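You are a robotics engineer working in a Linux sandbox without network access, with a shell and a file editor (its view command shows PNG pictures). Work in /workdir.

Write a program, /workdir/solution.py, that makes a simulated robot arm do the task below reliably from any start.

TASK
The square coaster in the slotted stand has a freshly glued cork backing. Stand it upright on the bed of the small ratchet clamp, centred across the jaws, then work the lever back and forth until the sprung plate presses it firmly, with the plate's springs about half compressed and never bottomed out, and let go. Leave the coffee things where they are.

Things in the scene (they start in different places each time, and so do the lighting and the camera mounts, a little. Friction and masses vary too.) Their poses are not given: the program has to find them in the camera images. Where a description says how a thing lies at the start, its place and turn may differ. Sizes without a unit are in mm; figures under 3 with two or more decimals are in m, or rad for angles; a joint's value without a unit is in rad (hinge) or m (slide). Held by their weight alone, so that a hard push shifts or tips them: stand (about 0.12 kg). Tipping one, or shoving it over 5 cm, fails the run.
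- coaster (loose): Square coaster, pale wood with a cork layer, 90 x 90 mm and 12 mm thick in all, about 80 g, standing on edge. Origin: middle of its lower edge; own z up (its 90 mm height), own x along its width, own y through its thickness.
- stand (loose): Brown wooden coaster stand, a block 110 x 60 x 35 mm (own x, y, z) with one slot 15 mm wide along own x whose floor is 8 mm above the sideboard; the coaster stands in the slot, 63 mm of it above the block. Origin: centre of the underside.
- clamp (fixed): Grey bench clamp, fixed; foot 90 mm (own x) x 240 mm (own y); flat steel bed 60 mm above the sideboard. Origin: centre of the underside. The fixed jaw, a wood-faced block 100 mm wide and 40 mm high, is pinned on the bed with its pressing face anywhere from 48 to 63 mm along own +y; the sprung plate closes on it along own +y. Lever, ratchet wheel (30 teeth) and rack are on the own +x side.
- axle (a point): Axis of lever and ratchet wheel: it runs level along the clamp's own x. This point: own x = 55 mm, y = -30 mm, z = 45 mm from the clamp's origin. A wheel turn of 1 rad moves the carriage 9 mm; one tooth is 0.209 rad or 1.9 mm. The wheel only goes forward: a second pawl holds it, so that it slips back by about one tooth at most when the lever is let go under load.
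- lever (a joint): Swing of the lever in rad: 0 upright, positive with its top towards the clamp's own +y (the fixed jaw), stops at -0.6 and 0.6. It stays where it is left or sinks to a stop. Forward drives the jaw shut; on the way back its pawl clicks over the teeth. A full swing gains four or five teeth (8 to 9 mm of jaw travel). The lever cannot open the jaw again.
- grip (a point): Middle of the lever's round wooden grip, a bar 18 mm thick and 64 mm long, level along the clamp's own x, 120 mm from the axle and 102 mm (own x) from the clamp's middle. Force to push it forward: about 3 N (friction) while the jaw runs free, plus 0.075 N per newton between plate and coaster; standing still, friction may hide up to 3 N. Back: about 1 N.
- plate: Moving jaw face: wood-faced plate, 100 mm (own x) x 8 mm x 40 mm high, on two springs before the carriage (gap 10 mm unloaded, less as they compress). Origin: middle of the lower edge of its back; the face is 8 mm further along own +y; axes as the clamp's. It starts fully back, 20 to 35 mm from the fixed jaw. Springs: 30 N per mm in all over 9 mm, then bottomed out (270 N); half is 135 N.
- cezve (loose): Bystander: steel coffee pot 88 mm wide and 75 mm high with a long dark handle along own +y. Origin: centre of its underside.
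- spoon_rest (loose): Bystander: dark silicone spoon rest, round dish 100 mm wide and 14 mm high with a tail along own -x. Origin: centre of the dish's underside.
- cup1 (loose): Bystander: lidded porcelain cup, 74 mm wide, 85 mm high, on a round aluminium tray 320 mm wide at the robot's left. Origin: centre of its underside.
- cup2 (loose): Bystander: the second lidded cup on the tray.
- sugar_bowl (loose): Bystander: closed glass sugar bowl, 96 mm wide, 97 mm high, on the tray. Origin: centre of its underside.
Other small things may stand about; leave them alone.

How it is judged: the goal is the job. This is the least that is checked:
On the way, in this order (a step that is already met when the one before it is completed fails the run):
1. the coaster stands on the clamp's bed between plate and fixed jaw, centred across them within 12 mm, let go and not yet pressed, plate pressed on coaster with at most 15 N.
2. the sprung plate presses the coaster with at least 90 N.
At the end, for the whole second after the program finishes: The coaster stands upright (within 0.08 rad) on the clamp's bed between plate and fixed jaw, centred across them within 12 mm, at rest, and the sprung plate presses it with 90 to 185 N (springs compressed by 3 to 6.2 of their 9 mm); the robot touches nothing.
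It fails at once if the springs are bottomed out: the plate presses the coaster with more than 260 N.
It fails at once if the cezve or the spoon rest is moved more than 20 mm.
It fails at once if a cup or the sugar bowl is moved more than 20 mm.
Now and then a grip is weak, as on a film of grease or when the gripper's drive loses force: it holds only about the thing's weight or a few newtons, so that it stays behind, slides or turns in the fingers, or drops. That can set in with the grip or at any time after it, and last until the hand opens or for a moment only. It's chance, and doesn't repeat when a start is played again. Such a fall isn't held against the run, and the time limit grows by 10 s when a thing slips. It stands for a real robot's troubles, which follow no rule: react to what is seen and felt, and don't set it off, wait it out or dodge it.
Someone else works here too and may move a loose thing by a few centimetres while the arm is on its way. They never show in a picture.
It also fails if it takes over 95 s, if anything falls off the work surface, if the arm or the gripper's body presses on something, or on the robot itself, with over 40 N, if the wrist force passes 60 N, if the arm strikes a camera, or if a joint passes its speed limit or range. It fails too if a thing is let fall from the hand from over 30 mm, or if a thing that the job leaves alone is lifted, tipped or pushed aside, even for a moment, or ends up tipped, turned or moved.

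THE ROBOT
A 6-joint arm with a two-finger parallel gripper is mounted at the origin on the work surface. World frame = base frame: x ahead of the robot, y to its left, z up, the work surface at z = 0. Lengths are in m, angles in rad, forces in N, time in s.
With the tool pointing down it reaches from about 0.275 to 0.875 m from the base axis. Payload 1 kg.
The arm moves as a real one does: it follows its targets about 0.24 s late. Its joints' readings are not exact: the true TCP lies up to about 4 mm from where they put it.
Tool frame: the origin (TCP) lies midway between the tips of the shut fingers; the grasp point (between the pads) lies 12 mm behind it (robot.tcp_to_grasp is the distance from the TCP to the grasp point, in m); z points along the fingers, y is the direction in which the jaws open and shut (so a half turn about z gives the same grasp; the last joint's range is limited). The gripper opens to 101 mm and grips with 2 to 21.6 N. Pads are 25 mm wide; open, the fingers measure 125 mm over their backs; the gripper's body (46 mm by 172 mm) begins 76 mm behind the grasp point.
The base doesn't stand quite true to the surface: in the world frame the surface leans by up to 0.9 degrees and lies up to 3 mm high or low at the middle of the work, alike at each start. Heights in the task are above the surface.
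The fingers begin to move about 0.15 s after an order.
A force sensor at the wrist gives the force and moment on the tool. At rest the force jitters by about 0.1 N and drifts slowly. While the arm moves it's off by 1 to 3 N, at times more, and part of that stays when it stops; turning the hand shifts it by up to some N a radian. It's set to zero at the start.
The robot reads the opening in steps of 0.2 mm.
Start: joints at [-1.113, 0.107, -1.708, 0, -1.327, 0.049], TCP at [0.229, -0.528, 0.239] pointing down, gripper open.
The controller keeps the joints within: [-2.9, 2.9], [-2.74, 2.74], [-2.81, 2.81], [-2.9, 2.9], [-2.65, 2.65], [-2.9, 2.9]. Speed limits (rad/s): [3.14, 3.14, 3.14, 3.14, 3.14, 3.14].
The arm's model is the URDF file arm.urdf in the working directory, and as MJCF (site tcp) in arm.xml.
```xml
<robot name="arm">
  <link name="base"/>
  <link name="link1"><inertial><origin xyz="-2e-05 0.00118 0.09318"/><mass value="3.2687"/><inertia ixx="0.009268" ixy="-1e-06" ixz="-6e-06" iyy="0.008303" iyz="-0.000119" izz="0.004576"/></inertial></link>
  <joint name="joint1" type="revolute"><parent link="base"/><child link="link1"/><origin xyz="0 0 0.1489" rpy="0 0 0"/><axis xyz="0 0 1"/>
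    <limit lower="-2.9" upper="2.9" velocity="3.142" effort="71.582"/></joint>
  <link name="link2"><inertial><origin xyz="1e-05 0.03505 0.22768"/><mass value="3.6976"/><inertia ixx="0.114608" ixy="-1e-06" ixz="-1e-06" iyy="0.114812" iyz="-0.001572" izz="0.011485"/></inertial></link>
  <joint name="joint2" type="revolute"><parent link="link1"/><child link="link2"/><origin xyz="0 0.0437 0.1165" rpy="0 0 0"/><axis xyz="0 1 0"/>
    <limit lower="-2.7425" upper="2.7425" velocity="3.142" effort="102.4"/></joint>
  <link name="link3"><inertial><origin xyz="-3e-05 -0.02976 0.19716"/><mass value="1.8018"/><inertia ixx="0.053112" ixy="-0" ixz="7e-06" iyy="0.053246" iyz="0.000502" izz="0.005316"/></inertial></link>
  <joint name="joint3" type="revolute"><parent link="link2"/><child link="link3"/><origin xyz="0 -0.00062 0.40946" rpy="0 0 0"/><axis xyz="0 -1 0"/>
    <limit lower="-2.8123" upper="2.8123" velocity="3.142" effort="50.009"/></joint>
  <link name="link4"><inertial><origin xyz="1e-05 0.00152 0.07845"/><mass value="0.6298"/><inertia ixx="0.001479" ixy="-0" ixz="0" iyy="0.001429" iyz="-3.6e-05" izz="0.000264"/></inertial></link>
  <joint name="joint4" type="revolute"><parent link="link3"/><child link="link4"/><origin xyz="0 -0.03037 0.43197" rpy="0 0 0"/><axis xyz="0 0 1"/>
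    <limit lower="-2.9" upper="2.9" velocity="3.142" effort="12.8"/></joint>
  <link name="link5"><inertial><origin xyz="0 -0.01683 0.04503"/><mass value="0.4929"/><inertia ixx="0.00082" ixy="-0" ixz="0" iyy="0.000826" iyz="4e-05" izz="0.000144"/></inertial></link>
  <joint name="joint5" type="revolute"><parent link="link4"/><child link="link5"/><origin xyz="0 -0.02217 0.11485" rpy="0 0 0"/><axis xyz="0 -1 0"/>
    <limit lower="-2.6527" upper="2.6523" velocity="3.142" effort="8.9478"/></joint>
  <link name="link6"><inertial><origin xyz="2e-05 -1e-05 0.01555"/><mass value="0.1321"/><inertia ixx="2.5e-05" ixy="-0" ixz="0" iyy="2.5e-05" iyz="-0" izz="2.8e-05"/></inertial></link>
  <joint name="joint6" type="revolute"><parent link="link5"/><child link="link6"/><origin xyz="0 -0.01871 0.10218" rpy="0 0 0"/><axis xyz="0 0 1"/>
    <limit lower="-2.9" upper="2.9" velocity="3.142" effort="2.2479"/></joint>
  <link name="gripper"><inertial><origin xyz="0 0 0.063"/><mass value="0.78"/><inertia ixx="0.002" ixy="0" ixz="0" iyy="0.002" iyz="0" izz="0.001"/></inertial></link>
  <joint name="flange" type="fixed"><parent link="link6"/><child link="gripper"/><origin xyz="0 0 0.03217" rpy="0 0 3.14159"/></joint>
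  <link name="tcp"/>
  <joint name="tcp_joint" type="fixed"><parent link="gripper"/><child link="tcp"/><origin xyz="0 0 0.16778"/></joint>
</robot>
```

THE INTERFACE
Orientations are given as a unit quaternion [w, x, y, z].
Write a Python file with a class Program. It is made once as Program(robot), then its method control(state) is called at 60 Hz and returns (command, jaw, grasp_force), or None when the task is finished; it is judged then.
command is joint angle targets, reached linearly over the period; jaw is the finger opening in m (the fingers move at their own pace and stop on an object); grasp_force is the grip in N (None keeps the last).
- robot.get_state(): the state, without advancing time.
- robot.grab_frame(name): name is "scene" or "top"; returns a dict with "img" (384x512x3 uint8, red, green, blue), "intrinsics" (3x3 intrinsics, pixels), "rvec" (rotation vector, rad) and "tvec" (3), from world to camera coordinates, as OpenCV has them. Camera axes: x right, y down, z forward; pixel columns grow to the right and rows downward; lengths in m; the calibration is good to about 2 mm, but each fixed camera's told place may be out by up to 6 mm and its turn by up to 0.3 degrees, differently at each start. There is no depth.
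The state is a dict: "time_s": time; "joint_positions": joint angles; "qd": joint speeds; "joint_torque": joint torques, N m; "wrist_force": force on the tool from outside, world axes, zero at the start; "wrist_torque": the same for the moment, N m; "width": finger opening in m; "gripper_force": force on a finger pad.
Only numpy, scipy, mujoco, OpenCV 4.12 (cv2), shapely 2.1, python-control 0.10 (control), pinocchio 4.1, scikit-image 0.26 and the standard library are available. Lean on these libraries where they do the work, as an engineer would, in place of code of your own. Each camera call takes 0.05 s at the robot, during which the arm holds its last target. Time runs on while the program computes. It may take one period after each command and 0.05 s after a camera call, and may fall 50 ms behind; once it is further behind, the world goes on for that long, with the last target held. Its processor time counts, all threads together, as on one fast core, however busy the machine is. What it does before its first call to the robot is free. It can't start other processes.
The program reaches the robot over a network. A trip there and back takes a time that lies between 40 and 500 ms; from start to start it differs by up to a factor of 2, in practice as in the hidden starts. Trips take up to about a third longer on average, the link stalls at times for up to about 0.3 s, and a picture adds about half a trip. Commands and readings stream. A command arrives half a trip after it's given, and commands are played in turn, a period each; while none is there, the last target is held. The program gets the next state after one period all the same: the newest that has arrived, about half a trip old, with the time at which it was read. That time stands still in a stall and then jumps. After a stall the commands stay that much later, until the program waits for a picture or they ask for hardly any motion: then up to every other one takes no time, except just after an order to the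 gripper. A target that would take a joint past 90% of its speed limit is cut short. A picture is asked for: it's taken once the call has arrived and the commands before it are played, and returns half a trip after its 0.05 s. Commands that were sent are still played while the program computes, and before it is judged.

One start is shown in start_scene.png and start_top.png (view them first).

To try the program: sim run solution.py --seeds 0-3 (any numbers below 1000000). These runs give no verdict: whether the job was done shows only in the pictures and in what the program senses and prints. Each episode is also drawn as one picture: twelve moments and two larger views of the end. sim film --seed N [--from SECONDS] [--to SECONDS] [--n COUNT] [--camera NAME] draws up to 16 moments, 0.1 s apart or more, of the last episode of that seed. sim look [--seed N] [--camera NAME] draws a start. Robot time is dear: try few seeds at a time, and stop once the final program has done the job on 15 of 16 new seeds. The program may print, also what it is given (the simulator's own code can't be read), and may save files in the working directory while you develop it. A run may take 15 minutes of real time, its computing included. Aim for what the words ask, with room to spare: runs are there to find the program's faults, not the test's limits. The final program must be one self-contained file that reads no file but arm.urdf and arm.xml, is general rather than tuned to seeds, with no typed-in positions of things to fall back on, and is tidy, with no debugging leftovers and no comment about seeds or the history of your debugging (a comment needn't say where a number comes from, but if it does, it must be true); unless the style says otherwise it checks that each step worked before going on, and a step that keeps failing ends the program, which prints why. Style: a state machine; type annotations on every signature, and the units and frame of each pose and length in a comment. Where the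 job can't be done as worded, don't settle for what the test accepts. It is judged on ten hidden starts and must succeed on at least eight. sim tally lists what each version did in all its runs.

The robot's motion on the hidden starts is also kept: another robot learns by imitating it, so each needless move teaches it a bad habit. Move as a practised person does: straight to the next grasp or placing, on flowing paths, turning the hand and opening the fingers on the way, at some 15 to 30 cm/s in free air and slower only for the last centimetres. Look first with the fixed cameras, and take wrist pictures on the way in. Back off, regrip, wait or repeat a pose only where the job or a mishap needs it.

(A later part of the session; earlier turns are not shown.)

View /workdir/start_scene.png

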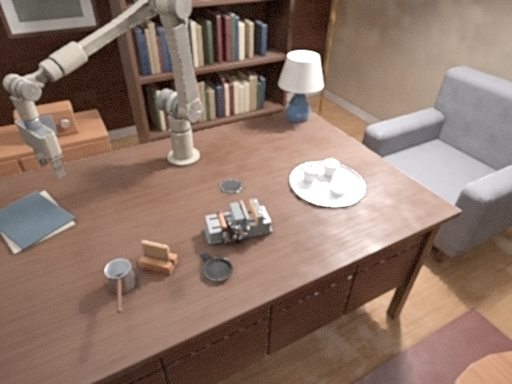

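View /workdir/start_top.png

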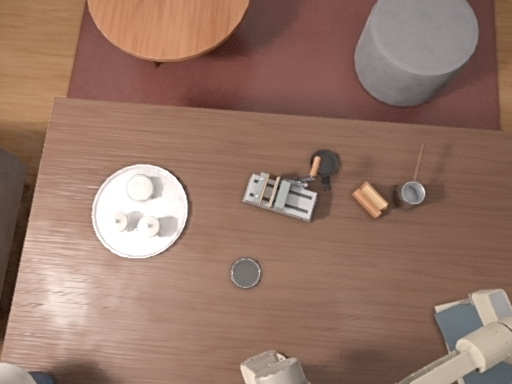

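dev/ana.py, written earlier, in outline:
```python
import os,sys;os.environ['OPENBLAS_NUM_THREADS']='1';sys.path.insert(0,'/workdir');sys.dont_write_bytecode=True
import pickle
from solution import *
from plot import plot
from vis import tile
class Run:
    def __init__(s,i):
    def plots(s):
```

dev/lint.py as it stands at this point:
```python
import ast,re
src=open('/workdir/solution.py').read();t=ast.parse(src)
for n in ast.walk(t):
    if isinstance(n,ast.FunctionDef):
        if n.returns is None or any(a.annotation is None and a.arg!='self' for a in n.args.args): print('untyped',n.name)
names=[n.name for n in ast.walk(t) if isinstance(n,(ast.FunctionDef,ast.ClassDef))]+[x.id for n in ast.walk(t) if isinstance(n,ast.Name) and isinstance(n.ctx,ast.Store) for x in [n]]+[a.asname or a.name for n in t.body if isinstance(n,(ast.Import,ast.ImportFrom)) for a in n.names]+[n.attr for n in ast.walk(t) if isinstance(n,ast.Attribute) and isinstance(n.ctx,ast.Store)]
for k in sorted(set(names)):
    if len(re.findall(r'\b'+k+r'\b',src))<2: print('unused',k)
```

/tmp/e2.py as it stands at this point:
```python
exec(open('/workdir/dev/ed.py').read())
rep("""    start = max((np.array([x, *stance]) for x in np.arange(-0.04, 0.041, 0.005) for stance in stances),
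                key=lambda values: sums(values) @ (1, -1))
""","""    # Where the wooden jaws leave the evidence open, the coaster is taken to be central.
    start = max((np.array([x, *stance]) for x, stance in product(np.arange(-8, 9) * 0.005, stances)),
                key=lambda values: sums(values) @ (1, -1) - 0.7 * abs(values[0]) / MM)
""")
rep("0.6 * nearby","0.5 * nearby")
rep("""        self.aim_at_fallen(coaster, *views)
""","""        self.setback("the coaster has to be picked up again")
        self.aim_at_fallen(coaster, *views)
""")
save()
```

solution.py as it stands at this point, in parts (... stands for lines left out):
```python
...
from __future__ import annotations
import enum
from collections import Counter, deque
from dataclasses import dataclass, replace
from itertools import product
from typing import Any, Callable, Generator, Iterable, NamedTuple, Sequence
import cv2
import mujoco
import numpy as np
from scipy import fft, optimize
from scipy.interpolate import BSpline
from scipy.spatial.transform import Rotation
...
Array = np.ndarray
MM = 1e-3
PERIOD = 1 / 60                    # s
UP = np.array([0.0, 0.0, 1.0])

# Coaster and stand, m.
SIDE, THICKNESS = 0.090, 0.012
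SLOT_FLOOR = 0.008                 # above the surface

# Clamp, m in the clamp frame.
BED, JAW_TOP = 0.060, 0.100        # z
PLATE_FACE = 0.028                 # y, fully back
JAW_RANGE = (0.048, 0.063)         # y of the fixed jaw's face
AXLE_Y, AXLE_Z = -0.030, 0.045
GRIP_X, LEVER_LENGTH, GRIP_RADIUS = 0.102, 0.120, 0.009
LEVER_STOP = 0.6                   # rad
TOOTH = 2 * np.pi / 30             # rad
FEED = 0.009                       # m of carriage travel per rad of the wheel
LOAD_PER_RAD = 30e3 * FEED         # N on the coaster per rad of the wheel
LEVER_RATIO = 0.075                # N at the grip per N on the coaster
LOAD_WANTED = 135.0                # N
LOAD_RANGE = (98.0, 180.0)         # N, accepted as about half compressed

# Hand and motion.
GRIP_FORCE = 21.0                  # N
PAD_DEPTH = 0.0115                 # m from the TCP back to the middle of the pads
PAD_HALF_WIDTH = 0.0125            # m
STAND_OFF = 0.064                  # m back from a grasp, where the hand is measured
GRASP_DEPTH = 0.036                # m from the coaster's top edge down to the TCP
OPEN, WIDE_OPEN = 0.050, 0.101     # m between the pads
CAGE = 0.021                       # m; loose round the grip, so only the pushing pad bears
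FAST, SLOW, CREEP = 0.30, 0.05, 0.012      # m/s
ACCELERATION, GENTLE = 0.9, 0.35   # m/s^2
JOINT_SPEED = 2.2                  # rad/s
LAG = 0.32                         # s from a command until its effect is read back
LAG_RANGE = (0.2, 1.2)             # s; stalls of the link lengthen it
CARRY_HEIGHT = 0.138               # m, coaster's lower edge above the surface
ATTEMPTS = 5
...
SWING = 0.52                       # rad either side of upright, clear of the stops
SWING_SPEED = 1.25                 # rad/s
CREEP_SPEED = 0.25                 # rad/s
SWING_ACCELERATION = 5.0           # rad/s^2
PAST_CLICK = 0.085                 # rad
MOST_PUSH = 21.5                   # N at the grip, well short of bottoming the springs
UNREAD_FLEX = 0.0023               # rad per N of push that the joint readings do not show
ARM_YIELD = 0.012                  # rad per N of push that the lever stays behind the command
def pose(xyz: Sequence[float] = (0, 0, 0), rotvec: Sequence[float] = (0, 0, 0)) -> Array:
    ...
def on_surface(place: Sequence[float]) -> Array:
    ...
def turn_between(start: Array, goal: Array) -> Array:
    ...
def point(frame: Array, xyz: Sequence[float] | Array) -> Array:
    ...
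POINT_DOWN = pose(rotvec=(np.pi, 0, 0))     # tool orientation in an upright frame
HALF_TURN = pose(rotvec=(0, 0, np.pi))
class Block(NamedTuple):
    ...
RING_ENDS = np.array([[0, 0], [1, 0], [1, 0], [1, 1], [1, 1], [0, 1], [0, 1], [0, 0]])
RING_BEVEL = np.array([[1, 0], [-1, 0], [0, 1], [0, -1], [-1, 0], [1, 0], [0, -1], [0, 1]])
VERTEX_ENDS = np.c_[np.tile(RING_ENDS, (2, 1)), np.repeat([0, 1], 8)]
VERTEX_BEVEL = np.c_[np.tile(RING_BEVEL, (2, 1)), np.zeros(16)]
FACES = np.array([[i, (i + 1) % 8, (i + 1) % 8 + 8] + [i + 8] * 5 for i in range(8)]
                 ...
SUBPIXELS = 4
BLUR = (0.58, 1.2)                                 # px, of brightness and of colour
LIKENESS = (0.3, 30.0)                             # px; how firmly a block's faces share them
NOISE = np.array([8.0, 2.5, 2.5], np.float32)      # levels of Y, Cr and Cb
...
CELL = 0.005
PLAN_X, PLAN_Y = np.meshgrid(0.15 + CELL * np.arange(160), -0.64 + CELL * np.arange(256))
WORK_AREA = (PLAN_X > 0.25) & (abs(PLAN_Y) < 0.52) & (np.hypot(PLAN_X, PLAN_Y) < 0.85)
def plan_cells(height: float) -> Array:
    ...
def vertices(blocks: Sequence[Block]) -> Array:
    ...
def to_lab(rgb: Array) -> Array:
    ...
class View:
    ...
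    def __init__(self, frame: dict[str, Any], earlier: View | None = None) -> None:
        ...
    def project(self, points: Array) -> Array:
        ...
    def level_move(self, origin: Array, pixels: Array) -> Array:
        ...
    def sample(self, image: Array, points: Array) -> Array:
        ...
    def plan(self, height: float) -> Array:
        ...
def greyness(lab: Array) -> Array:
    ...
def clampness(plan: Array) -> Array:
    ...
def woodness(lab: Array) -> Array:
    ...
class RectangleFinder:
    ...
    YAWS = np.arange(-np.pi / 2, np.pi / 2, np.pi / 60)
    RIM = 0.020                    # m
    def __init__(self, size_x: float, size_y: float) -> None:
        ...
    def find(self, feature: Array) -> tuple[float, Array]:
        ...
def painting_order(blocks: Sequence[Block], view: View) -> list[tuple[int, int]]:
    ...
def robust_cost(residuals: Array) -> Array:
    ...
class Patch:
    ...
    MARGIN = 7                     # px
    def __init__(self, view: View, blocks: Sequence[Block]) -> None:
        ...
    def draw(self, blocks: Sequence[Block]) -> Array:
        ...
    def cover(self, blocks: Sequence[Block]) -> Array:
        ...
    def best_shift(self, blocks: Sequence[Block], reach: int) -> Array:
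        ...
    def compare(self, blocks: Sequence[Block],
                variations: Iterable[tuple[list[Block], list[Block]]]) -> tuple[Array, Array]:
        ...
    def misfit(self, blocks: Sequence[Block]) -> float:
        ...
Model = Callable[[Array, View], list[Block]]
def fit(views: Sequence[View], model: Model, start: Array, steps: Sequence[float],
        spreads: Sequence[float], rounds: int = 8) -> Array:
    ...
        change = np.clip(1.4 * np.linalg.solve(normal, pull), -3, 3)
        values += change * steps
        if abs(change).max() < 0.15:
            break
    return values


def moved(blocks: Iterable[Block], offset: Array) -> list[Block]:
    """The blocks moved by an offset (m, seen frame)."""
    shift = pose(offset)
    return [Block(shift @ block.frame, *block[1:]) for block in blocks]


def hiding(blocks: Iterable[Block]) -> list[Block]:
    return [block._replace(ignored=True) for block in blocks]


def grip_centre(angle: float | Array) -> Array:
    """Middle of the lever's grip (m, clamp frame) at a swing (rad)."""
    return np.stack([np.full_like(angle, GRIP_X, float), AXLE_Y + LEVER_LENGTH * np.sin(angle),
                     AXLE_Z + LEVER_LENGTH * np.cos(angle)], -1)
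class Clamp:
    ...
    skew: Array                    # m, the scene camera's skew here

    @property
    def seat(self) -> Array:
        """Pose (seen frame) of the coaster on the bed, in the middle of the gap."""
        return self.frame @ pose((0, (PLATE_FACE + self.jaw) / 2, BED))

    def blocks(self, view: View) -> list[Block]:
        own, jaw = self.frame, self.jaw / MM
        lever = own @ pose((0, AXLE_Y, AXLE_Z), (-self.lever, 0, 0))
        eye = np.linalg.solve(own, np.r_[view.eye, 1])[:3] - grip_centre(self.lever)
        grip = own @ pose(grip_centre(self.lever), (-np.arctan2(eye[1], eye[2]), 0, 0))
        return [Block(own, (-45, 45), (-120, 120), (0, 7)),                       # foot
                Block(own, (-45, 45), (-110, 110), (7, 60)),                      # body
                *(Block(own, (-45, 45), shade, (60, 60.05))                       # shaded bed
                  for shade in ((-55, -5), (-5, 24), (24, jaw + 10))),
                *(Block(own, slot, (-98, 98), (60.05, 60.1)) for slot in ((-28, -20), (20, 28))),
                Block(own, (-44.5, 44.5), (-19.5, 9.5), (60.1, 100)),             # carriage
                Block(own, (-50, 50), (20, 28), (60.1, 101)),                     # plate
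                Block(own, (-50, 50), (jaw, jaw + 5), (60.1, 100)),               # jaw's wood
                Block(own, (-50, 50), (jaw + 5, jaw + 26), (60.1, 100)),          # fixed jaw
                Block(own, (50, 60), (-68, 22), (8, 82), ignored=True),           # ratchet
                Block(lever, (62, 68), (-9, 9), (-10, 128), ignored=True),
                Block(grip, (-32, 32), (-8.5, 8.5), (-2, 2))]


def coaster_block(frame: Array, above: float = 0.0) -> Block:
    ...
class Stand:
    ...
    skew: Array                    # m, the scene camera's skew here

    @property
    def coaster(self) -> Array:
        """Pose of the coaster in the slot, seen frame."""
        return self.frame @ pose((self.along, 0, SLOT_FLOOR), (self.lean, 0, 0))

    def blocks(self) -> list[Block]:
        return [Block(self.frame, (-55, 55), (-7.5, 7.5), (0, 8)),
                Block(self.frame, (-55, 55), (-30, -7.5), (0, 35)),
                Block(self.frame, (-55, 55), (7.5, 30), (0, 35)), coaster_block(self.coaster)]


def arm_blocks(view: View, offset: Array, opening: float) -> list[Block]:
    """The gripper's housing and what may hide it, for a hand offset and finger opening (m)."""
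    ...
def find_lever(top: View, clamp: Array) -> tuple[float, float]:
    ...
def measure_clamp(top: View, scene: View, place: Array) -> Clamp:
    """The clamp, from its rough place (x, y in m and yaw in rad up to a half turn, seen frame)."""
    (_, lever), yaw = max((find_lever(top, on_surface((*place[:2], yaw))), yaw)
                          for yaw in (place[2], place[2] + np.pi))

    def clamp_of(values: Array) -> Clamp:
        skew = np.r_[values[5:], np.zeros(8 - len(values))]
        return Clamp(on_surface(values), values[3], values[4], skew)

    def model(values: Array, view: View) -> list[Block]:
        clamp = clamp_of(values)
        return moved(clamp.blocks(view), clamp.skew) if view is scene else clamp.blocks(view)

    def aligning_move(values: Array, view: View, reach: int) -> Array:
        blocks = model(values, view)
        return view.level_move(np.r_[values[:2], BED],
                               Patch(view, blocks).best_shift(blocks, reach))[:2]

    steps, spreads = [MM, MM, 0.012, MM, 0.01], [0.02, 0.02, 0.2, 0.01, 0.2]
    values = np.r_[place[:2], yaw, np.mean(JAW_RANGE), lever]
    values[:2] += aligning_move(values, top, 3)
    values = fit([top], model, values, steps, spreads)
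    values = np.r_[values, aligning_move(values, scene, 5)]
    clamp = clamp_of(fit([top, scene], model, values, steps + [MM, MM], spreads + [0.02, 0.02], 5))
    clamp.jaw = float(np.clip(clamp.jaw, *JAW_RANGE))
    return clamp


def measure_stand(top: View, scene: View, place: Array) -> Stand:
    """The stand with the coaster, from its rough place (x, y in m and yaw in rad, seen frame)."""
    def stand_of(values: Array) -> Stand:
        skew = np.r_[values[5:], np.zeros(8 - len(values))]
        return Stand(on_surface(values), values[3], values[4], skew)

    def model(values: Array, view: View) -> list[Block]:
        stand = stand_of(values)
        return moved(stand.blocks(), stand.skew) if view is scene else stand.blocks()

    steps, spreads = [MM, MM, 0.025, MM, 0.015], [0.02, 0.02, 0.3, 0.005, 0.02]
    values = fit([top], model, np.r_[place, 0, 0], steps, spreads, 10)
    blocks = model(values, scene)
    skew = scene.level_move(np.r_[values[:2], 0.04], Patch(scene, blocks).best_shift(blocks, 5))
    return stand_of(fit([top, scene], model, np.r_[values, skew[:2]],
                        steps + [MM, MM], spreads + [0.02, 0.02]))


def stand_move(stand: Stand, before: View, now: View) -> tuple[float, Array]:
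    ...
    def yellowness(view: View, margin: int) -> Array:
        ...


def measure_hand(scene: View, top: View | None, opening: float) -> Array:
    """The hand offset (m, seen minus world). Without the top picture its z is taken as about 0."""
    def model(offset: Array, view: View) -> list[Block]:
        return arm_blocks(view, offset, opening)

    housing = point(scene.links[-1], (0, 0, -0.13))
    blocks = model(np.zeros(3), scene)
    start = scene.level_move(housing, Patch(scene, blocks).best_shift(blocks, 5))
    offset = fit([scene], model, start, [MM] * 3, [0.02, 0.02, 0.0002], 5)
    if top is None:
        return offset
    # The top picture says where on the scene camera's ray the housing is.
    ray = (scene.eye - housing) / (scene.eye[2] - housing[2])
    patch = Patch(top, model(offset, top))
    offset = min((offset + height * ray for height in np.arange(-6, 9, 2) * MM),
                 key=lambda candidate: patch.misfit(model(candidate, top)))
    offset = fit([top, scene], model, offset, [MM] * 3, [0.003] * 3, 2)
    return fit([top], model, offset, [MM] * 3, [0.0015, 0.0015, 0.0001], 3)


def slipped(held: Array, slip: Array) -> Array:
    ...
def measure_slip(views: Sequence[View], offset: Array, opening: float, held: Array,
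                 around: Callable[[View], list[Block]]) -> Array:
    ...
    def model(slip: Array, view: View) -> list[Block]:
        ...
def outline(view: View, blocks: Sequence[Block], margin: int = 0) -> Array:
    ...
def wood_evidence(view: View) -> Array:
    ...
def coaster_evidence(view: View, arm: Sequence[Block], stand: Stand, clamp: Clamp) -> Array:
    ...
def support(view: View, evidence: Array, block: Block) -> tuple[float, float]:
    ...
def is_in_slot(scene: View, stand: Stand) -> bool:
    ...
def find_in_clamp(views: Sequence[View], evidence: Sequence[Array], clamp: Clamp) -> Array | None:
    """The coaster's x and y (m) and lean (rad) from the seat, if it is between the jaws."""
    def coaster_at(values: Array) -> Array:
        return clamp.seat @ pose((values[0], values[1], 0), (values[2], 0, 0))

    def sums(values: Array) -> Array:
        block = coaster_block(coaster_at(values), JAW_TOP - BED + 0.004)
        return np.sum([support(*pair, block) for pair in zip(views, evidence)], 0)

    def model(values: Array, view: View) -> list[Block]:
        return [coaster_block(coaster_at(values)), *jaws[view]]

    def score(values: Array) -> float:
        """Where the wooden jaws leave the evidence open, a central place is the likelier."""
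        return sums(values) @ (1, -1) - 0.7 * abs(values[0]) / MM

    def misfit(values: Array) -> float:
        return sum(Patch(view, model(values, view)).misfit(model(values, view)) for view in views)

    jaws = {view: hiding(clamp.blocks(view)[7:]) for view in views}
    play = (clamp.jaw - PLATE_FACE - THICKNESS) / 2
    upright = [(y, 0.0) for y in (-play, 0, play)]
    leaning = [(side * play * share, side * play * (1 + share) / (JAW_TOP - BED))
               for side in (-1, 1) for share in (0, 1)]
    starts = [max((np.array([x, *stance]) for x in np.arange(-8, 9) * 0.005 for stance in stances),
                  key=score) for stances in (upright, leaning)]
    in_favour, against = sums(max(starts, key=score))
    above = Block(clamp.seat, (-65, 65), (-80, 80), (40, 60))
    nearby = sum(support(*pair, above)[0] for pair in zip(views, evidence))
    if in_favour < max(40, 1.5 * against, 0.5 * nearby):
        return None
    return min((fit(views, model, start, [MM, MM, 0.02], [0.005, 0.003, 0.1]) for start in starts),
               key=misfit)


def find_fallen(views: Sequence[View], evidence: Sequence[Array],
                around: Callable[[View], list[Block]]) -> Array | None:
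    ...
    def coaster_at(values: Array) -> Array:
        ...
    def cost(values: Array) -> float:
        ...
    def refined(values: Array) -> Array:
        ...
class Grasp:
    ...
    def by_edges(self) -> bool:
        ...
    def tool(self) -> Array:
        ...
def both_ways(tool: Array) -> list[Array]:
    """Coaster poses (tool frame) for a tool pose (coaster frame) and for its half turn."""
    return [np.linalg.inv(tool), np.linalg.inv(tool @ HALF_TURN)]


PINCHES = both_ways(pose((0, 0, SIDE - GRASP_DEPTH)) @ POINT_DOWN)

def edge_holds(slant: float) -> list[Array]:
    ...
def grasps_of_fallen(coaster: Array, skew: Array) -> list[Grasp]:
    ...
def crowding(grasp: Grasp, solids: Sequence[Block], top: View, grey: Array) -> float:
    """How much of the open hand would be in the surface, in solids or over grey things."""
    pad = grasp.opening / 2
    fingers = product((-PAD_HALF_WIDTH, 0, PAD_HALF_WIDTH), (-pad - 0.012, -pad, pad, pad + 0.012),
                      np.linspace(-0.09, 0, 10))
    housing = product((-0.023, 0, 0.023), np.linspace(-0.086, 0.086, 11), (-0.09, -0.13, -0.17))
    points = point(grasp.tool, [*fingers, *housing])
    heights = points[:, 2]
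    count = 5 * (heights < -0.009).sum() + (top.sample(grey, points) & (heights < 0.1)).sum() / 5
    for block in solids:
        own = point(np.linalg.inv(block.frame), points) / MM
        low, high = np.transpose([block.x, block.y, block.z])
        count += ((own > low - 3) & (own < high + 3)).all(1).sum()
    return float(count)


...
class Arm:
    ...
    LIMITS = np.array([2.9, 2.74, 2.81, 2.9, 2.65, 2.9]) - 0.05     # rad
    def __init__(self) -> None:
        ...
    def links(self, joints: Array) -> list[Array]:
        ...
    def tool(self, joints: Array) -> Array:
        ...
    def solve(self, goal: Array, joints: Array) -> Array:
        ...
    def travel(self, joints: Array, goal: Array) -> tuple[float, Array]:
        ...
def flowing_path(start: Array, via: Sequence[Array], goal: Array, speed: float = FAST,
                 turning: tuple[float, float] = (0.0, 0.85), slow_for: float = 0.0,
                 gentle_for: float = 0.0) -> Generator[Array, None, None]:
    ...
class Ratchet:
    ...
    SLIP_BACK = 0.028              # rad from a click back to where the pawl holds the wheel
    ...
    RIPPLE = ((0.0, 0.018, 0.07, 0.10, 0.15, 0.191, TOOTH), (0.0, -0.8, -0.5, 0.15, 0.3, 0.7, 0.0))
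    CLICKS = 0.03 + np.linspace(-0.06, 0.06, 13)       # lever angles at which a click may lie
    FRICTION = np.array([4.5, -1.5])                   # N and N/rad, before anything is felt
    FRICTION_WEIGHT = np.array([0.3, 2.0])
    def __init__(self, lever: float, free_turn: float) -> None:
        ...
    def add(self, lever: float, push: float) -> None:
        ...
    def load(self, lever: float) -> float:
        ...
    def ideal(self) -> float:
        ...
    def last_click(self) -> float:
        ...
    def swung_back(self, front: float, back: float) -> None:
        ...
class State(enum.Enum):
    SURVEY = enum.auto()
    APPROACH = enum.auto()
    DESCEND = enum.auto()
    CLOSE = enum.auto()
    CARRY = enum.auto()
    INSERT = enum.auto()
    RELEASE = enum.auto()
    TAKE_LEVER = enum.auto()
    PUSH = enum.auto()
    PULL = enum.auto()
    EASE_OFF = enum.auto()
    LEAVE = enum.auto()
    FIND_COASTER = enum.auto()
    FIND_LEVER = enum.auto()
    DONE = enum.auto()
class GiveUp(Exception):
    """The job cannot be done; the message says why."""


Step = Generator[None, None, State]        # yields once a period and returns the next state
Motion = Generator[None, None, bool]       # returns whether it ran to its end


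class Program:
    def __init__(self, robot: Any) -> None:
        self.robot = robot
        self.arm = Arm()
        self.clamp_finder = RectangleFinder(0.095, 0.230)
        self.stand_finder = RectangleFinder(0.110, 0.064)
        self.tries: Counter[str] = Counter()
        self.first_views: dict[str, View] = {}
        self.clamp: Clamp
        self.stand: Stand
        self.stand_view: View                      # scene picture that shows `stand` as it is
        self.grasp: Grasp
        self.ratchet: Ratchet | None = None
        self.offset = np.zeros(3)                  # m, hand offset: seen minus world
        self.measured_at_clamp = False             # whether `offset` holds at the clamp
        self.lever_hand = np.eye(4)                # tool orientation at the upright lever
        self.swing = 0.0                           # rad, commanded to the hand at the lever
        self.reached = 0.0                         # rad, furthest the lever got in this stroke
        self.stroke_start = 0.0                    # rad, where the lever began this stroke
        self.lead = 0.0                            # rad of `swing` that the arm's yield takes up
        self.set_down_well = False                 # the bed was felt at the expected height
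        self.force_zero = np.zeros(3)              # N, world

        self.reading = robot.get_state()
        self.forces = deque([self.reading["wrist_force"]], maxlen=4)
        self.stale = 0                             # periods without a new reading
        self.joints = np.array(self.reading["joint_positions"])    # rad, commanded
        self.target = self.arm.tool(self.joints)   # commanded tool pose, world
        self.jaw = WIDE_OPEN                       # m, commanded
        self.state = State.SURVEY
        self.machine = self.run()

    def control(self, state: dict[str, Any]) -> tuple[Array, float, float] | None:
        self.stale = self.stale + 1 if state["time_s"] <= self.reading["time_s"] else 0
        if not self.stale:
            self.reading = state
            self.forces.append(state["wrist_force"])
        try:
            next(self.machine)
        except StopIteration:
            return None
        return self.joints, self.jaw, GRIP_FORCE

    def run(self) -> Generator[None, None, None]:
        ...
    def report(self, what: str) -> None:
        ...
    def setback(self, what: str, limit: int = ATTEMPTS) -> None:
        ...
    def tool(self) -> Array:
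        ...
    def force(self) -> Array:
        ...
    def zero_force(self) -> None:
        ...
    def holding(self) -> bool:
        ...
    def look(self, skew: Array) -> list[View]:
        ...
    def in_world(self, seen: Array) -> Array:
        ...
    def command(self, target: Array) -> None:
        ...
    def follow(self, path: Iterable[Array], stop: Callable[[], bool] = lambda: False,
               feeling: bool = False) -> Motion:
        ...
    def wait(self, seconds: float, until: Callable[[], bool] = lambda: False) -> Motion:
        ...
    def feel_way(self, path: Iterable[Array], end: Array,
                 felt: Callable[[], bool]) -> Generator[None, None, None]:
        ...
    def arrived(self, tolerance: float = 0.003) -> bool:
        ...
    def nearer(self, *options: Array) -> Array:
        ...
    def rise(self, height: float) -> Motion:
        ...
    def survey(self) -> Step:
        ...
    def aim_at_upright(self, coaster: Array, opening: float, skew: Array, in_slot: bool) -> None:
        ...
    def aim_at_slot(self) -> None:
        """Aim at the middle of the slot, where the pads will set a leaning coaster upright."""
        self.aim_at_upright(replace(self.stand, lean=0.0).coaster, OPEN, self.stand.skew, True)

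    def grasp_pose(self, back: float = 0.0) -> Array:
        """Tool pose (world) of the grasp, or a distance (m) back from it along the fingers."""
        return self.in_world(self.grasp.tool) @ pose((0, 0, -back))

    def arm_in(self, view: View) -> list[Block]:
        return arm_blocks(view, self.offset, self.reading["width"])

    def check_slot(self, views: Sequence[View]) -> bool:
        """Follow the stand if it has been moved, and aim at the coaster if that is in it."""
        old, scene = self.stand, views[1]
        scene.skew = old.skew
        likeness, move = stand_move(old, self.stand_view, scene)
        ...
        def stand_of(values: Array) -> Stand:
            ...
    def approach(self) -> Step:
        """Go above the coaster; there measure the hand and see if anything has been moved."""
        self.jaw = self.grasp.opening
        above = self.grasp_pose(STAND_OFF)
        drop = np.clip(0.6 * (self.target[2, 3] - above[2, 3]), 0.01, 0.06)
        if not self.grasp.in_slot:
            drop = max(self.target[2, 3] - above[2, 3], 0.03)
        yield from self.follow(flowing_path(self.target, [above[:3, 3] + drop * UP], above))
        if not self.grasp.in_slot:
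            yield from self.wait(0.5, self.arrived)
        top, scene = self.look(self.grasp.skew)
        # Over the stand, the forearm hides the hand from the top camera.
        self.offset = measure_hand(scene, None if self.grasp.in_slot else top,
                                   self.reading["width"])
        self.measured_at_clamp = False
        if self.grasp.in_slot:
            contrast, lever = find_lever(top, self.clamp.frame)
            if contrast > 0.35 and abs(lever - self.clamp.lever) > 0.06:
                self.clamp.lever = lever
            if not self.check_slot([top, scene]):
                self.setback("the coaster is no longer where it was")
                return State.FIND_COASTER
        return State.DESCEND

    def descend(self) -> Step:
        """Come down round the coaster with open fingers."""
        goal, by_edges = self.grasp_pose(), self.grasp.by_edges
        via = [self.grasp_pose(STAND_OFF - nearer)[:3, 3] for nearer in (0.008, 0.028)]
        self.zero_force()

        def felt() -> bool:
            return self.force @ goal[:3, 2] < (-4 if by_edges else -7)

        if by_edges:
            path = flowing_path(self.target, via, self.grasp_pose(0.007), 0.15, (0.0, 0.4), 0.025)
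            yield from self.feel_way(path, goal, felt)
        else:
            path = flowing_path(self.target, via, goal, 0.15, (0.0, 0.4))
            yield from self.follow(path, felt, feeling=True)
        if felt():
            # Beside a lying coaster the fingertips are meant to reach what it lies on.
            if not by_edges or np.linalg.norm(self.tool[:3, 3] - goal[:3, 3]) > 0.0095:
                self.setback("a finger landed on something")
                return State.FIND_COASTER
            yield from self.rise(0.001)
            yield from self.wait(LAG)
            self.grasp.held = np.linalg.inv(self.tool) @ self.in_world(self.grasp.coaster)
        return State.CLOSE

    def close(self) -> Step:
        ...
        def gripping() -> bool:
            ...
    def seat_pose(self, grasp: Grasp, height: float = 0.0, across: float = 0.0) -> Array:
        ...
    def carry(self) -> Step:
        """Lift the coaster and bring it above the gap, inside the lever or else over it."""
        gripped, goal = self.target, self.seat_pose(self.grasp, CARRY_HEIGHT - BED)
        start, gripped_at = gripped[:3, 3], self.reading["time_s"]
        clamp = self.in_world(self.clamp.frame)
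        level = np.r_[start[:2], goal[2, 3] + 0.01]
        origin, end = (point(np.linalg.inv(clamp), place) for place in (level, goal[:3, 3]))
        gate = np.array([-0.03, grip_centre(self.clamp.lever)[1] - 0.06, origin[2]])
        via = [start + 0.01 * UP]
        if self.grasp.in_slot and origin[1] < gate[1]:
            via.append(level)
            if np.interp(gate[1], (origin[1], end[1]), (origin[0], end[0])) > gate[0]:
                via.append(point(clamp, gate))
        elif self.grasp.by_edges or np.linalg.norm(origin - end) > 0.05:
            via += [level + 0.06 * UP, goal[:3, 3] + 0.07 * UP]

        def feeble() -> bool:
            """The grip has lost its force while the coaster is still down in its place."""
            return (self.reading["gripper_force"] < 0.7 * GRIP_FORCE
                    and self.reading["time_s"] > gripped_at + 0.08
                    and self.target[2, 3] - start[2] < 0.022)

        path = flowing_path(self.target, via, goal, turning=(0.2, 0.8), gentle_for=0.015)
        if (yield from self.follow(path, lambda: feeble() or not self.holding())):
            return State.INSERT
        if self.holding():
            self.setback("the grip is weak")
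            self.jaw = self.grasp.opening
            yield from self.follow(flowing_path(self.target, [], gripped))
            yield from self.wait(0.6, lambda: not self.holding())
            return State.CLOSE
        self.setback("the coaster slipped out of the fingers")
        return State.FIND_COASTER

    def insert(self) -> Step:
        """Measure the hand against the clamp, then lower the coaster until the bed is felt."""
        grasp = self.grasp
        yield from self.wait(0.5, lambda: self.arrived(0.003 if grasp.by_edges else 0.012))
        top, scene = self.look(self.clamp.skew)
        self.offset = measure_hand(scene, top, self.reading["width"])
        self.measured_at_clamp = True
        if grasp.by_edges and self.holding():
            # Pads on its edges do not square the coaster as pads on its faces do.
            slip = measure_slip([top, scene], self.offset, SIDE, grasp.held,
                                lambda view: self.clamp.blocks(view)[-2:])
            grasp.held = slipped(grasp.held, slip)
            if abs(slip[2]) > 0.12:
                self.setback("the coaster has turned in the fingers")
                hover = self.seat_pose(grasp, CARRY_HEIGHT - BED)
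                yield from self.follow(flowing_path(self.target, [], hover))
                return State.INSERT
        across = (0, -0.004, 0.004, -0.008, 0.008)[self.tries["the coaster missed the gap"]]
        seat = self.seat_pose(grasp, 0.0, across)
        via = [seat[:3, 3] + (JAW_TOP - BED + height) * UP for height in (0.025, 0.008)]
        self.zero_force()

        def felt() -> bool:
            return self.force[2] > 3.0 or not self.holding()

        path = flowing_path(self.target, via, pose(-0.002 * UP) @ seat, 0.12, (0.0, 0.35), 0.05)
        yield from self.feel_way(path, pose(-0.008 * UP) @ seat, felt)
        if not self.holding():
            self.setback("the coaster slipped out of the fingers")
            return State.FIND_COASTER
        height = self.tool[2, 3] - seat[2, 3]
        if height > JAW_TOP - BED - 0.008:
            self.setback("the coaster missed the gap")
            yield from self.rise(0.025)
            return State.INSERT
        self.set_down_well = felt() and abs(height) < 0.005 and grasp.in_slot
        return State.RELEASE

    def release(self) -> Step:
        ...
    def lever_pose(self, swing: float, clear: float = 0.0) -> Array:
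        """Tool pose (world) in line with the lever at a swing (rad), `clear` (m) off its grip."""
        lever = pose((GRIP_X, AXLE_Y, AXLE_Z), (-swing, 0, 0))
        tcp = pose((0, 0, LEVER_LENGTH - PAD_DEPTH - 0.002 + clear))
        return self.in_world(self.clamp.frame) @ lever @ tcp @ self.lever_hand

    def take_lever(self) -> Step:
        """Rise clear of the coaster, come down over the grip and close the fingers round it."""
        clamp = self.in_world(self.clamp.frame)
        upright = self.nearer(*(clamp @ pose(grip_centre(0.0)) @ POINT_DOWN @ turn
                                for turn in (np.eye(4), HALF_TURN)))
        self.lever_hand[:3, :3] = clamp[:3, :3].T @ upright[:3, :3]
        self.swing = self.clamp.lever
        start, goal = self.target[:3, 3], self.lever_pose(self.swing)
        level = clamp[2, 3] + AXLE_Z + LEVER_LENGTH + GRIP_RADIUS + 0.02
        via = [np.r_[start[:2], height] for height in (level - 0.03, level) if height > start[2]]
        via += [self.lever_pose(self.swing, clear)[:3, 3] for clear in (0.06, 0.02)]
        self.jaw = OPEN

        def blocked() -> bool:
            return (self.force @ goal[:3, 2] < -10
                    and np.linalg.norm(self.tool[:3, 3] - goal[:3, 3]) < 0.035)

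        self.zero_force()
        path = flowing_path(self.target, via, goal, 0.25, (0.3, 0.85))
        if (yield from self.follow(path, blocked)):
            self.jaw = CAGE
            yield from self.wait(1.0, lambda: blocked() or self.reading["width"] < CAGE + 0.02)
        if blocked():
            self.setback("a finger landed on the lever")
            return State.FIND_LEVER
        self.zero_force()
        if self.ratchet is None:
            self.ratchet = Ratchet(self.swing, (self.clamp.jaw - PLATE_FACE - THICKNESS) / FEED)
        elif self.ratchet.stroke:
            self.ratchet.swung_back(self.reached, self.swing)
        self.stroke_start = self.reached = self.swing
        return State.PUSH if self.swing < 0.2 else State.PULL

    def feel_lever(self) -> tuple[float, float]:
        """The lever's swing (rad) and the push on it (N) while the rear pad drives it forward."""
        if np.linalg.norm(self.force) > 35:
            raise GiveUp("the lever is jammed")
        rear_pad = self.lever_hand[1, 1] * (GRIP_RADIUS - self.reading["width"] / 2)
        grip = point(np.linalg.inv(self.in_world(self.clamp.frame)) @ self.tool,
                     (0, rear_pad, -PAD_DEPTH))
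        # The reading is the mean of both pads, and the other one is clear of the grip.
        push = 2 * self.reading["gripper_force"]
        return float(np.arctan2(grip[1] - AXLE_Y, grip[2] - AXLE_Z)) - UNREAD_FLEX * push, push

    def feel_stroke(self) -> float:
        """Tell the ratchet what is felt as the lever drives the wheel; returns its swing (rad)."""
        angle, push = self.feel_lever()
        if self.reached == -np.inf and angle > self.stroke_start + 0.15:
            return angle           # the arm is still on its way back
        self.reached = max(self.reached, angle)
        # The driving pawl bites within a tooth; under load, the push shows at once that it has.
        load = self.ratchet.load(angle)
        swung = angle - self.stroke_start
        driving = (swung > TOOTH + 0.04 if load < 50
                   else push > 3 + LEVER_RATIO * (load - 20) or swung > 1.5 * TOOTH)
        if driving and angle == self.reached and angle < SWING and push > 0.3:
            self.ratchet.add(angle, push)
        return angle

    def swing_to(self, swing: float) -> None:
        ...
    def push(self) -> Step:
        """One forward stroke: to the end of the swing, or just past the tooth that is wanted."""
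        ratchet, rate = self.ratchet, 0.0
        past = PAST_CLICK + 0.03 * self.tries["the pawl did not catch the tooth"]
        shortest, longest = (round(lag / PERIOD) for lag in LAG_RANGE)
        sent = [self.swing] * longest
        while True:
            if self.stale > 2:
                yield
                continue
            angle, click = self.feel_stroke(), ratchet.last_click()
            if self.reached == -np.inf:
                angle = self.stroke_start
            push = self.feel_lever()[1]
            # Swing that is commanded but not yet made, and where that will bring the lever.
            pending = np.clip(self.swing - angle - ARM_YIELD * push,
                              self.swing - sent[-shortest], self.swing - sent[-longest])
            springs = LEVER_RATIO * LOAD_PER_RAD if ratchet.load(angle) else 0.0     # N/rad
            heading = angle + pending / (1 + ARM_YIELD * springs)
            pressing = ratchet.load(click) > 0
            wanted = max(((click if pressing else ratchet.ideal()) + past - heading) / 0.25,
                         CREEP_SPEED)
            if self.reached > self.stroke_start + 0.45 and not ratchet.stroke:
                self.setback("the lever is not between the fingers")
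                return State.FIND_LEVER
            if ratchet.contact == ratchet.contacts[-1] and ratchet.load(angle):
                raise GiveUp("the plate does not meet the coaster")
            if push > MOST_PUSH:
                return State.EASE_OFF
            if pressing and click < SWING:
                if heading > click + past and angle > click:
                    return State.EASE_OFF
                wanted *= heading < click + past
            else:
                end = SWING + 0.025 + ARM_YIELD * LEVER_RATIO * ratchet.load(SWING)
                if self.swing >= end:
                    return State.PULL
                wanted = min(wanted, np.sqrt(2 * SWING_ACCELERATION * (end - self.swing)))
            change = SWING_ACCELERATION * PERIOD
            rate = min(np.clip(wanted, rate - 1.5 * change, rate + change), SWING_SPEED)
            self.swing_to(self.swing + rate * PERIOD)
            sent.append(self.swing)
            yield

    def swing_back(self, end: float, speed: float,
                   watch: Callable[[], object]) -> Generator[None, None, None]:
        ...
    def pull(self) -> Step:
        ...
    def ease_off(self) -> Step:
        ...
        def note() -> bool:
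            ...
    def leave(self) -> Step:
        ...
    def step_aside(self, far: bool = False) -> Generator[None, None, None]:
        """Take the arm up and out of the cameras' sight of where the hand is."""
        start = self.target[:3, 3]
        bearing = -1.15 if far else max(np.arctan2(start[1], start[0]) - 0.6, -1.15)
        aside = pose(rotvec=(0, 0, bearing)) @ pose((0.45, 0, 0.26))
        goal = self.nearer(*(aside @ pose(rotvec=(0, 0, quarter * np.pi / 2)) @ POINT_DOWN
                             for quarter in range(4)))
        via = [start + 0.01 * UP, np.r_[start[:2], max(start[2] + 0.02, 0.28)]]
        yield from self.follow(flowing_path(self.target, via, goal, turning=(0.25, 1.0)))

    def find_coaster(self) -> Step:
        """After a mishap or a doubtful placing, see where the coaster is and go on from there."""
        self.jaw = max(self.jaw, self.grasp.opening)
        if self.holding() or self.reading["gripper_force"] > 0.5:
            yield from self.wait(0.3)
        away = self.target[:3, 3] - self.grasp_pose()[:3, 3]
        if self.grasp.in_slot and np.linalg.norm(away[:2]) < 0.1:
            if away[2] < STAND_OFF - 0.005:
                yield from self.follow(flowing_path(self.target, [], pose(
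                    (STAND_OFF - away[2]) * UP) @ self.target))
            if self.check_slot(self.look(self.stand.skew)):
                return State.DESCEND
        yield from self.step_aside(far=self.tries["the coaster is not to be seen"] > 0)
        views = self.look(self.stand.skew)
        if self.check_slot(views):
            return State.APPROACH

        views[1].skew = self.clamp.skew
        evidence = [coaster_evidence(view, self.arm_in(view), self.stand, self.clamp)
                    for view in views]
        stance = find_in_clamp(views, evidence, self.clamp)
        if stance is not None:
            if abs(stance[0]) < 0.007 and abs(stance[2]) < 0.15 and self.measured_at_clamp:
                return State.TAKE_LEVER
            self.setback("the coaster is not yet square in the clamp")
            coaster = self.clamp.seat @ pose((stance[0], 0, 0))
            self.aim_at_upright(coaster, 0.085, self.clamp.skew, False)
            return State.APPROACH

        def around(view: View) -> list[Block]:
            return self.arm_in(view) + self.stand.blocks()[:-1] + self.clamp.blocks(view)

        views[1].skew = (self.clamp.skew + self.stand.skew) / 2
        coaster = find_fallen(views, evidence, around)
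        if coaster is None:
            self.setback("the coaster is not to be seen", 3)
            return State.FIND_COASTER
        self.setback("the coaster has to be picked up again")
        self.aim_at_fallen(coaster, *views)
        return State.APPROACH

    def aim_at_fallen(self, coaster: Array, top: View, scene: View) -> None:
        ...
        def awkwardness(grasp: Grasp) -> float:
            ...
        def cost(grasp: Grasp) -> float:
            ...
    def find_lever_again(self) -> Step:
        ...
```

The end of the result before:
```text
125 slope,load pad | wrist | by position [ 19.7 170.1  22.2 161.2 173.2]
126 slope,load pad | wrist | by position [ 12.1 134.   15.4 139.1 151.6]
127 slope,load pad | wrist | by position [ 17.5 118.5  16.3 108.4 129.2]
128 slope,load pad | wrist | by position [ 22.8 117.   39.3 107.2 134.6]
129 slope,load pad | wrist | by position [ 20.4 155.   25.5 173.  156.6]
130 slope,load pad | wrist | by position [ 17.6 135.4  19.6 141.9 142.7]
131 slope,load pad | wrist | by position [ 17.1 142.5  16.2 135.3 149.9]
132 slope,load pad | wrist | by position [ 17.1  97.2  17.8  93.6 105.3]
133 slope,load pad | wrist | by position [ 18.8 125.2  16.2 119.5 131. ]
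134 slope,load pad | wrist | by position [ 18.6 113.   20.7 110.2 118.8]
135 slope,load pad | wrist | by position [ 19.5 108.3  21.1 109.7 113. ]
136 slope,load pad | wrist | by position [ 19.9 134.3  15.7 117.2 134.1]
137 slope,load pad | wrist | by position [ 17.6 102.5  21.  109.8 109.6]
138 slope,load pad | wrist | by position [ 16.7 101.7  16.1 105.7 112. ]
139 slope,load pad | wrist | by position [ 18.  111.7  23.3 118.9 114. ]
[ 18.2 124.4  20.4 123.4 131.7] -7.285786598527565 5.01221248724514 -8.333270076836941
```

```bash
cd /workdir && cat > /tmp/e5.py <<'E'
exec(open('/workdir/dev/ed.py').read())
rep("LOAD_PER_RAD = 30e3 * FEED         # N on the coaster per rad of the wheel\n",
    "LOAD_PER_RAD = 0.92 * 30e3 * FEED  # N per rad of the wheel; felt a little below the springs' rate\n")
rep("        self.ratchet: Ratchet | None = None\n","        self.ratchet: Ratchet\n        self.wheel_driven = False                  # whether `ratchet` has felt anything yet\n")
rep("        if self.ratchet is None:\n","        if not self.wheel_driven:\n")
rep("            self.ratchet.add(angle, push)\n","            self.ratchet.add(angle, push)\n            self.wheel_driven = True\n")
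save()
E
python /tmp/e5.py; cd dev; cat > z2.py <<'E'
from ana import *
F=dict(zip(range(125,137),(170,134,118.5,117,155,135,142.5,97,125,113,108,134)))
for i in F:
    r=Run(i);L=r.log;p=Program.__new__(Program);p.clamp=r.clamp;p.arm=ARM;prev=None;felt=[];clicks=[]
    for k,l in enumerate(L):
        tag=l['tag']
        if tag in('PUSH','PULL','EASE_OFF'):
            p.offset=l['off'];p.reading=l['st'];p.forces=[l['fz']];p.force_zero=l['fz'];p.lever_hand=np.diag([1,np.sign((r.clamp.frame[:3,1]@l["T"][:3,1])),1,1])
            if prev is None: p.ratchet=Ratchet(p.clamp.lever,(p.clamp.jaw-PLATE_FACE-THICKNESS)/FEED);p.stroke_start=p.reached=p.clamp.lever
            if prev=='PULL' and tag=='PUSH':
                p.stroke_start=-SWING-.015+p.ratchet.click-.03+.025;p.ratchet.swung_back(p.reached,p.stroke_start);p.reached=-np.inf;clicks=[]
            if tag!='EASE_OFF': p.feel_stroke();clicks.append(round(p.ratchet.last_click(),1))
            else: felt.append(p.feel_lever())
            prev=tag
    rest=next((a for a,f in felt if f<1.5),felt[-1][0])
    print(i,'force',F[i],'new',round(p.ratchet.load(rest)),'rest',round(rest,2),'wanted',[float(c) for k,c in enumerate(clicks) if k==0 or c!=clicks[k-1]])
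E
python z2.py
```

```text
125 force 170 new 167 rest 0.22 wanted [0.2, 0.0]
126 force 134 new 151 rest 0.23 wanted [0.0, 0.2]
127 force 118.5 new 124 rest 0.21 wanted [0.2]
128 force 117 new 134 rest -0.21 wanted [-0.2]
129 force 155 new 151 rest 0.41 wanted [0.2, 0.4]
130 force 135 new 142 rest 0.21 wanted [0.2]
131 force 142.5 new 149 rest 0.22 wanted [0.2]
132 force 97 new 108 rest 0.22 wanted [0.2, 0.4]
133 force 125 new 128 rest 0.23 wanted [0.2]
134 force 113 new 118 rest 0.21 wanted [0.2]
135 force 108 new 111 rest 0.01 wanted [0.0]
136 force 134 new 130 rest 0.42 wanted [0.2, 0.4]
```

```bash
cd /workdir && cat > /tmp/e6.py <<'E'
exec(open('/workdir/dev/ed.py').read())
rep("LOAD_WANTED = 135.0                # N","LOAD_WANTED = 137.0                # N, about half compressed")
rep("LOAD_RANGE = (98.0, 180.0)         # N, accepted as about half compressed","LOAD_RANGE = (102.0, 180.0)        # N, accepted; one tooth adds about 52")
rep("BED, JAW_TOP = 0.060, 0.100        # z","BED, JAW_TOP = 0.060, 0.100        # z")
rep("AXLE_Y, AXLE_Z = -0.030, 0.045\n","AXLE_Y, AXLE_Z = -0.030, 0.045     # the lever's axis\n")
rep('''class Program:
    def __init__''','''class Program:
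    """Each state is a generator that sets the command for every period and names its successor."""

    def __init__''')
rep('''    def control(self, state: dict[str, Any]) -> tuple[Array, float, float] | None:
''','''    def control(self, state: dict[str, Any]) -> tuple[Array, float, float] | None:
        """Joint targets (rad), finger opening (m) and grip force (N), or None at the end."""
''')
rep('''    def blocks(self, view: View) -> list[Block]:
        own, jaw = self.frame, self.jaw / MM
''','''    def blocks(self, view: View) -> list[Block]:
        """The model, with the grip as a flat bar that faces the camera."""
        own, jaw = self.frame, self.jaw / MM
''')
rep('''    def blocks(self) -> list[Block]:
''','''    def blocks(self) -> list[Block]:
        """The slot's floor, its two cheeks and the coaster."""
''')
rep('''        above = self.grasp_pose(STAND_OFF)
        drop = np.clip(0.6 * (self.target[2, 3] - above[2, 3]), 0.01, 0.06)
        if not self.grasp.in_slot:
            drop = max(self.target[2, 3] - above[2, 3], 0.03)
''','''        above = self.grasp_pose(STAND_OFF)         # tool pose, world
        higher = self.target[2, 3] - above[2, 3]   # m
        drop = np.clip(0.6 * higher, 0.01, 0.06) if self.grasp.in_slot else max(higher, 0.03)
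''')
rep('''        goal, by_edges = self.grasp_pose(), self.grasp.by_edges
''','''        # Poses and points (m) are the tool's, in the world frame.
        goal, by_edges = self.grasp_pose(), self.grasp.by_edges
''')
rep('''        gripped, goal = self.target, self.seat_pose(self.grasp, CARRY_HEIGHT - BED)
''','''        # Poses and points (m) are in the world frame; origin, end and gate are in the clamp's.
        gripped, goal = self.target, self.seat_pose(self.grasp, CARRY_HEIGHT - BED)
''')
rep('''        across = (0, -0.004''','''        # After each miss, try further across the gap (m along clamp y).
        across = (0, -0.004''')
rep("        seat = self.seat_pose(grasp, 0.0, across)\n","        seat = self.seat_pose(grasp, 0.0, across)  # tool pose, world\n")
rep("        height = self.tool[2, 3] - seat[2, 3]\n","        height = self.tool[2, 3] - seat[2, 3]      # m above the expected bed\n")
rep('''        clamp = self.in_world(self.clamp.frame)
        upright =''','''        # Poses, points and heights (m) are in the world frame.
        clamp = self.in_world(self.clamp.frame)
        upright =''')
rep("# tool orientation at the upright lever","# tool orientation, lever upright; clamp frame")
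rep('''        lever = pose((GRIP_X, AXLE_Y, AXLE_Z), (-swing, 0, 0))
        tcp = pose((0, 0, LEVER_LENGTH - PAD_DEPTH - 0.002 + clear))
''','''        lever = pose((GRIP_X, AXLE_Y, AXLE_Z), (-swing, 0, 0))          # clamp frame
        tcp = pose((0, 0, LEVER_LENGTH - PAD_DEPTH - 0.002 + clear))    # in that of `lever`
''')
rep('''        rear_pad = self.lever_hand''','''        # The grip's middle lies `rear_pad` m along tool y, and at `grip` (m) in the clamp frame.
        rear_pad = self.lever_hand''')
rep("        felt = []\n","        felt: list[tuple[float, float]] = []       # lever (rad), push (N)\n")
rep('''        start = self.target[:3, 3]
        bearing''','''        # Poses and points (m) are in the world frame; the bearing (rad) is about the base axis.
        start = self.target[:3, 3]
        bearing''')
rep("        away = self.target[:3, 3] - self.grasp_pose()[:3, 3]\n","        away = self.target[:3, 3] - self.grasp_pose()[:3, 3]       # m, world\n")
rep('''                yield from self.follow(flowing_path(self.target, [], pose(
                    (STAND_OFF - away[2]) * UP) @ self.target))
''','''                above = pose((STAND_OFF - away[2]) * UP) @ self.target
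                yield from self.follow(flowing_path(self.target, [], above))
''')
rep("            coaster = self.clamp.seat @ pose((stance[0], 0, 0))\n","            coaster = self.clamp.seat @ pose((stance[0], 0, 0))    # seen frame\n")
rep("        ratchet, rate = self.ratchet, 0.0\n","        ratchet, rate = self.ratchet, 0.0          # rad/s; angles are the lever's, in rad\n")
rep('''    ray = (scene.eye - housing) / (scene.eye[2] - housing[2])
''','''    ray = (scene.eye - housing) / (scene.eye[2] - housing[2])      # m per m of height
''')
rep("    housing = point(scene.links[-1], (0, 0, -0.13))\n","    housing = point(scene.links[-1], (0, 0, -0.13))                # m, world\n")
rep('''    pad = grasp.opening / 2
''','''    # Points of the hand are in m: first in the tool frame, then in the seen frame.
    pad = grasp.opening / 2
''')
rep('''    steps, spreads = [MM, MM, 0.012, MM, 0.01]''','''    # Values: x, y (m, seen frame), yaw (rad), jaw (m), lever (rad); then the skew's x and y (m).
    steps, spreads = [MM, MM, 0.012, MM, 0.01]''')
rep('''    steps, spreads = [MM, MM, 0.025, MM, 0.015]''','''    # Values: x, y (m, seen frame), yaw (rad), along (m), lean (rad); then the skew's x and y (m).
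    steps, spreads = [MM, MM, 0.025, MM, 0.015]''')
rep('''    play = (clamp.jaw - PLATE_FACE - THICKNESS) / 2
''','''    play = (clamp.jaw - PLATE_FACE - THICKNESS) / 2                # m to either side
''')
rep('''    return [np.linalg.inv(tool), np.linalg.inv(tool @ HALF_TURN)]


PINCHES''','''    return [np.linalg.inv(tool), np.linalg.inv(tool @ HALF_TURN)]


# Coaster poses (tool frame), held by its faces from above.
PINCHES''')
rep('''def moved(blocks''','''def moved(blocks''')
rep('''def hiding(blocks: Iterable[Block]) -> list[Block]:
''','''def hiding(blocks: Iterable[Block]) -> list[Block]:
    """The blocks as mere obstacles to the view."""
''')
rep('''    def arm_in(self, view: View) -> list[Block]:
''','''    def arm_in(self, view: View) -> list[Block]:
        """The arm's model as it stood when a picture was taken."""
''')
save()
E
python /tmp/e6.py; awk 'length>100{print FILENAME":"FNR": "length}' solution.py; python dev/lint.py; grep -n -i "seed\|debug\|open(" solution.py; sed -n 26,80p solution.py; grep -n -B6 -A4 "^class Program" solution.py; sim run solution.py --seeds 100-103
```

```text
unused Program
unused annotations
unused control
cv2.setNumThreads(1)

Array = np.ndarray
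MM = 1e-3
PERIOD = 1 / 60                    # s
UP = np.array([0.0, 0.0, 1.0])

# Coaster and stand, m.
SIDE, THICKNESS = 0.090, 0.012
SLOT_FLOOR = 0.008                 # above the surface

# Clamp, m in the clamp frame.
BED, JAW_TOP = 0.060, 0.100        # z
PLATE_FACE = 0.028                 # y, fully back
JAW_RANGE = (0.048, 0.063)         # y of the fixed jaw's face
AXLE_Y, AXLE_Z = -0.030, 0.045     # the lever's axis
GRIP_X, LEVER_LENGTH, GRIP_RADIUS = 0.102, 0.120, 0.009
LEVER_STOP = 0.6                   # rad
TOOTH = 2 * np.pi / 30             # rad
FEED = 0.009                       # m of carriage travel per rad of the wheel
LOAD_PER_RAD = 0.92 * 30e3 * FEED  # N per rad of the wheel; felt a little below the springs' rate
LEVER_RATIO = 0.075                # N at the grip per N on the coaster
LOAD_WANTED = 137.0                # N, about half compressed
LOAD_RANGE = (102.0, 180.0)        # N, accepted; one tooth adds about 52

# Hand and motion.
GRIP_FORCE = 21.0                  # N
PAD_DEPTH = 0.0115                 # m from the TCP back to the middle of the pads
PAD_HALF_WIDTH = 0.0125            # m
STAND_OFF = 0.064                  # m back from a grasp, where the hand is measured
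GRASP_DEPTH = 0.036                # m from the coaster's top edge down to the TCP
OPEN, WIDE_OPEN = 0.050, 0.101     # m between the pads
CAGE = 0.021                       # m; loose round the grip, so only the pushing pad bears
FAST, SLOW, CREEP = 0.30, 0.05, 0.012      # m/s
ACCELERATION, GENTLE = 0.9, 0.35   # m/s^2
JOINT_SPEED = 2.2                  # rad/s
LAG = 0.32                         # s from a command until its effect is read back
LAG_RANGE = (0.2, 1.2)             # s; stalls of the link lengthen it
CARRY_HEIGHT = 0.138               # m, coaster's lower edge above the surface
ATTEMPTS = 5

# Working the lever.
SWING = 0.52                       # rad either side of upright, clear of the stops
SWING_SPEED = 1.25                 # rad/s
CREEP_SPEED = 0.25                 # rad/s
SWING_ACCELERATION = 5.0           # rad/s^2
PAST_CLICK = 0.085                 # rad
MOST_PUSH = 21.5                   # N at the grip, well short of bottoming the springs
UNREAD_FLEX = 0.0023               # rad per N of push that the joint readings do not show
ARM_YIELD = 0.012                  # rad per N of push that the lever stays behind the command


def pose(xyz: Sequence[float] = (0, 0, 0), rotvec: Sequence[float] = (0, 0, 0)) -> Array:
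    """Pose from a position (m) and a rotation vector (rad), both in the parent frame."""
    result = np.eye(4)
998-
999-
1000-Step = Generator[None, None, State]        # yields once a period and returns the next state
1001-Motion = Generator[None, None, bool]       # returns whether it ran to its end
1002-
1003-
1004:class Program:
1005-    """Each state is a generator that sets the command for every period and names its successor."""
1006-
1007-    def __init__(self, robot: Any) -> None:
1008-        self.robot = robot
seed 100: ran (24.32 s, 0.8 s of it while the program computed)
  peaks (forces smoothed over 0.04 s; joint_speed as a share of its limit): {'wrist_N': 17.65, 'joint_speed': 0.46}
  printed:
    22.2 s: the plate presses with about 154 N
seed 101: ran (21.32 s, 0.18 s of it while the program computed)
  peaks (forces smoothed over 0.04 s; joint_speed as a share of its limit): {'wrist_N': 14.26, 'joint_speed': 0.45}
  printed:
    19.2 s: the plate presses with about 121 N
seed 102: ran (22.31 s, 0.3 s of it while the program computed)
  peaks (forces smoothed over 0.04 s; joint_speed as a share of its limit): {'wrist_N': 16.85, 'joint_speed': 0.49}
  printed:
    3.8 s: the grip is weak
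    20.2 s: the plate presses with about 155 N
seed 103: ran (19.19 s, 0.66 s of it while the program computed)
  peaks (forces smoothed over 0.04 s; joint_speed as a share of its limit): {'wrist_N': 20.46, 'joint_speed': 0.47}
  printed:
    17.1 s: the plate presses with about 138 N
seed 100 drawn, picture: /workdir/pics/film_65_100.png
seed 101 drawn, picture: /workdir/pics/film_65_101.png
seed 102 drawn, picture: /workdir/pics/film_65_102.png
seed 103 drawn, picture: /workdir/pics/film_65_103.png
4 run
```

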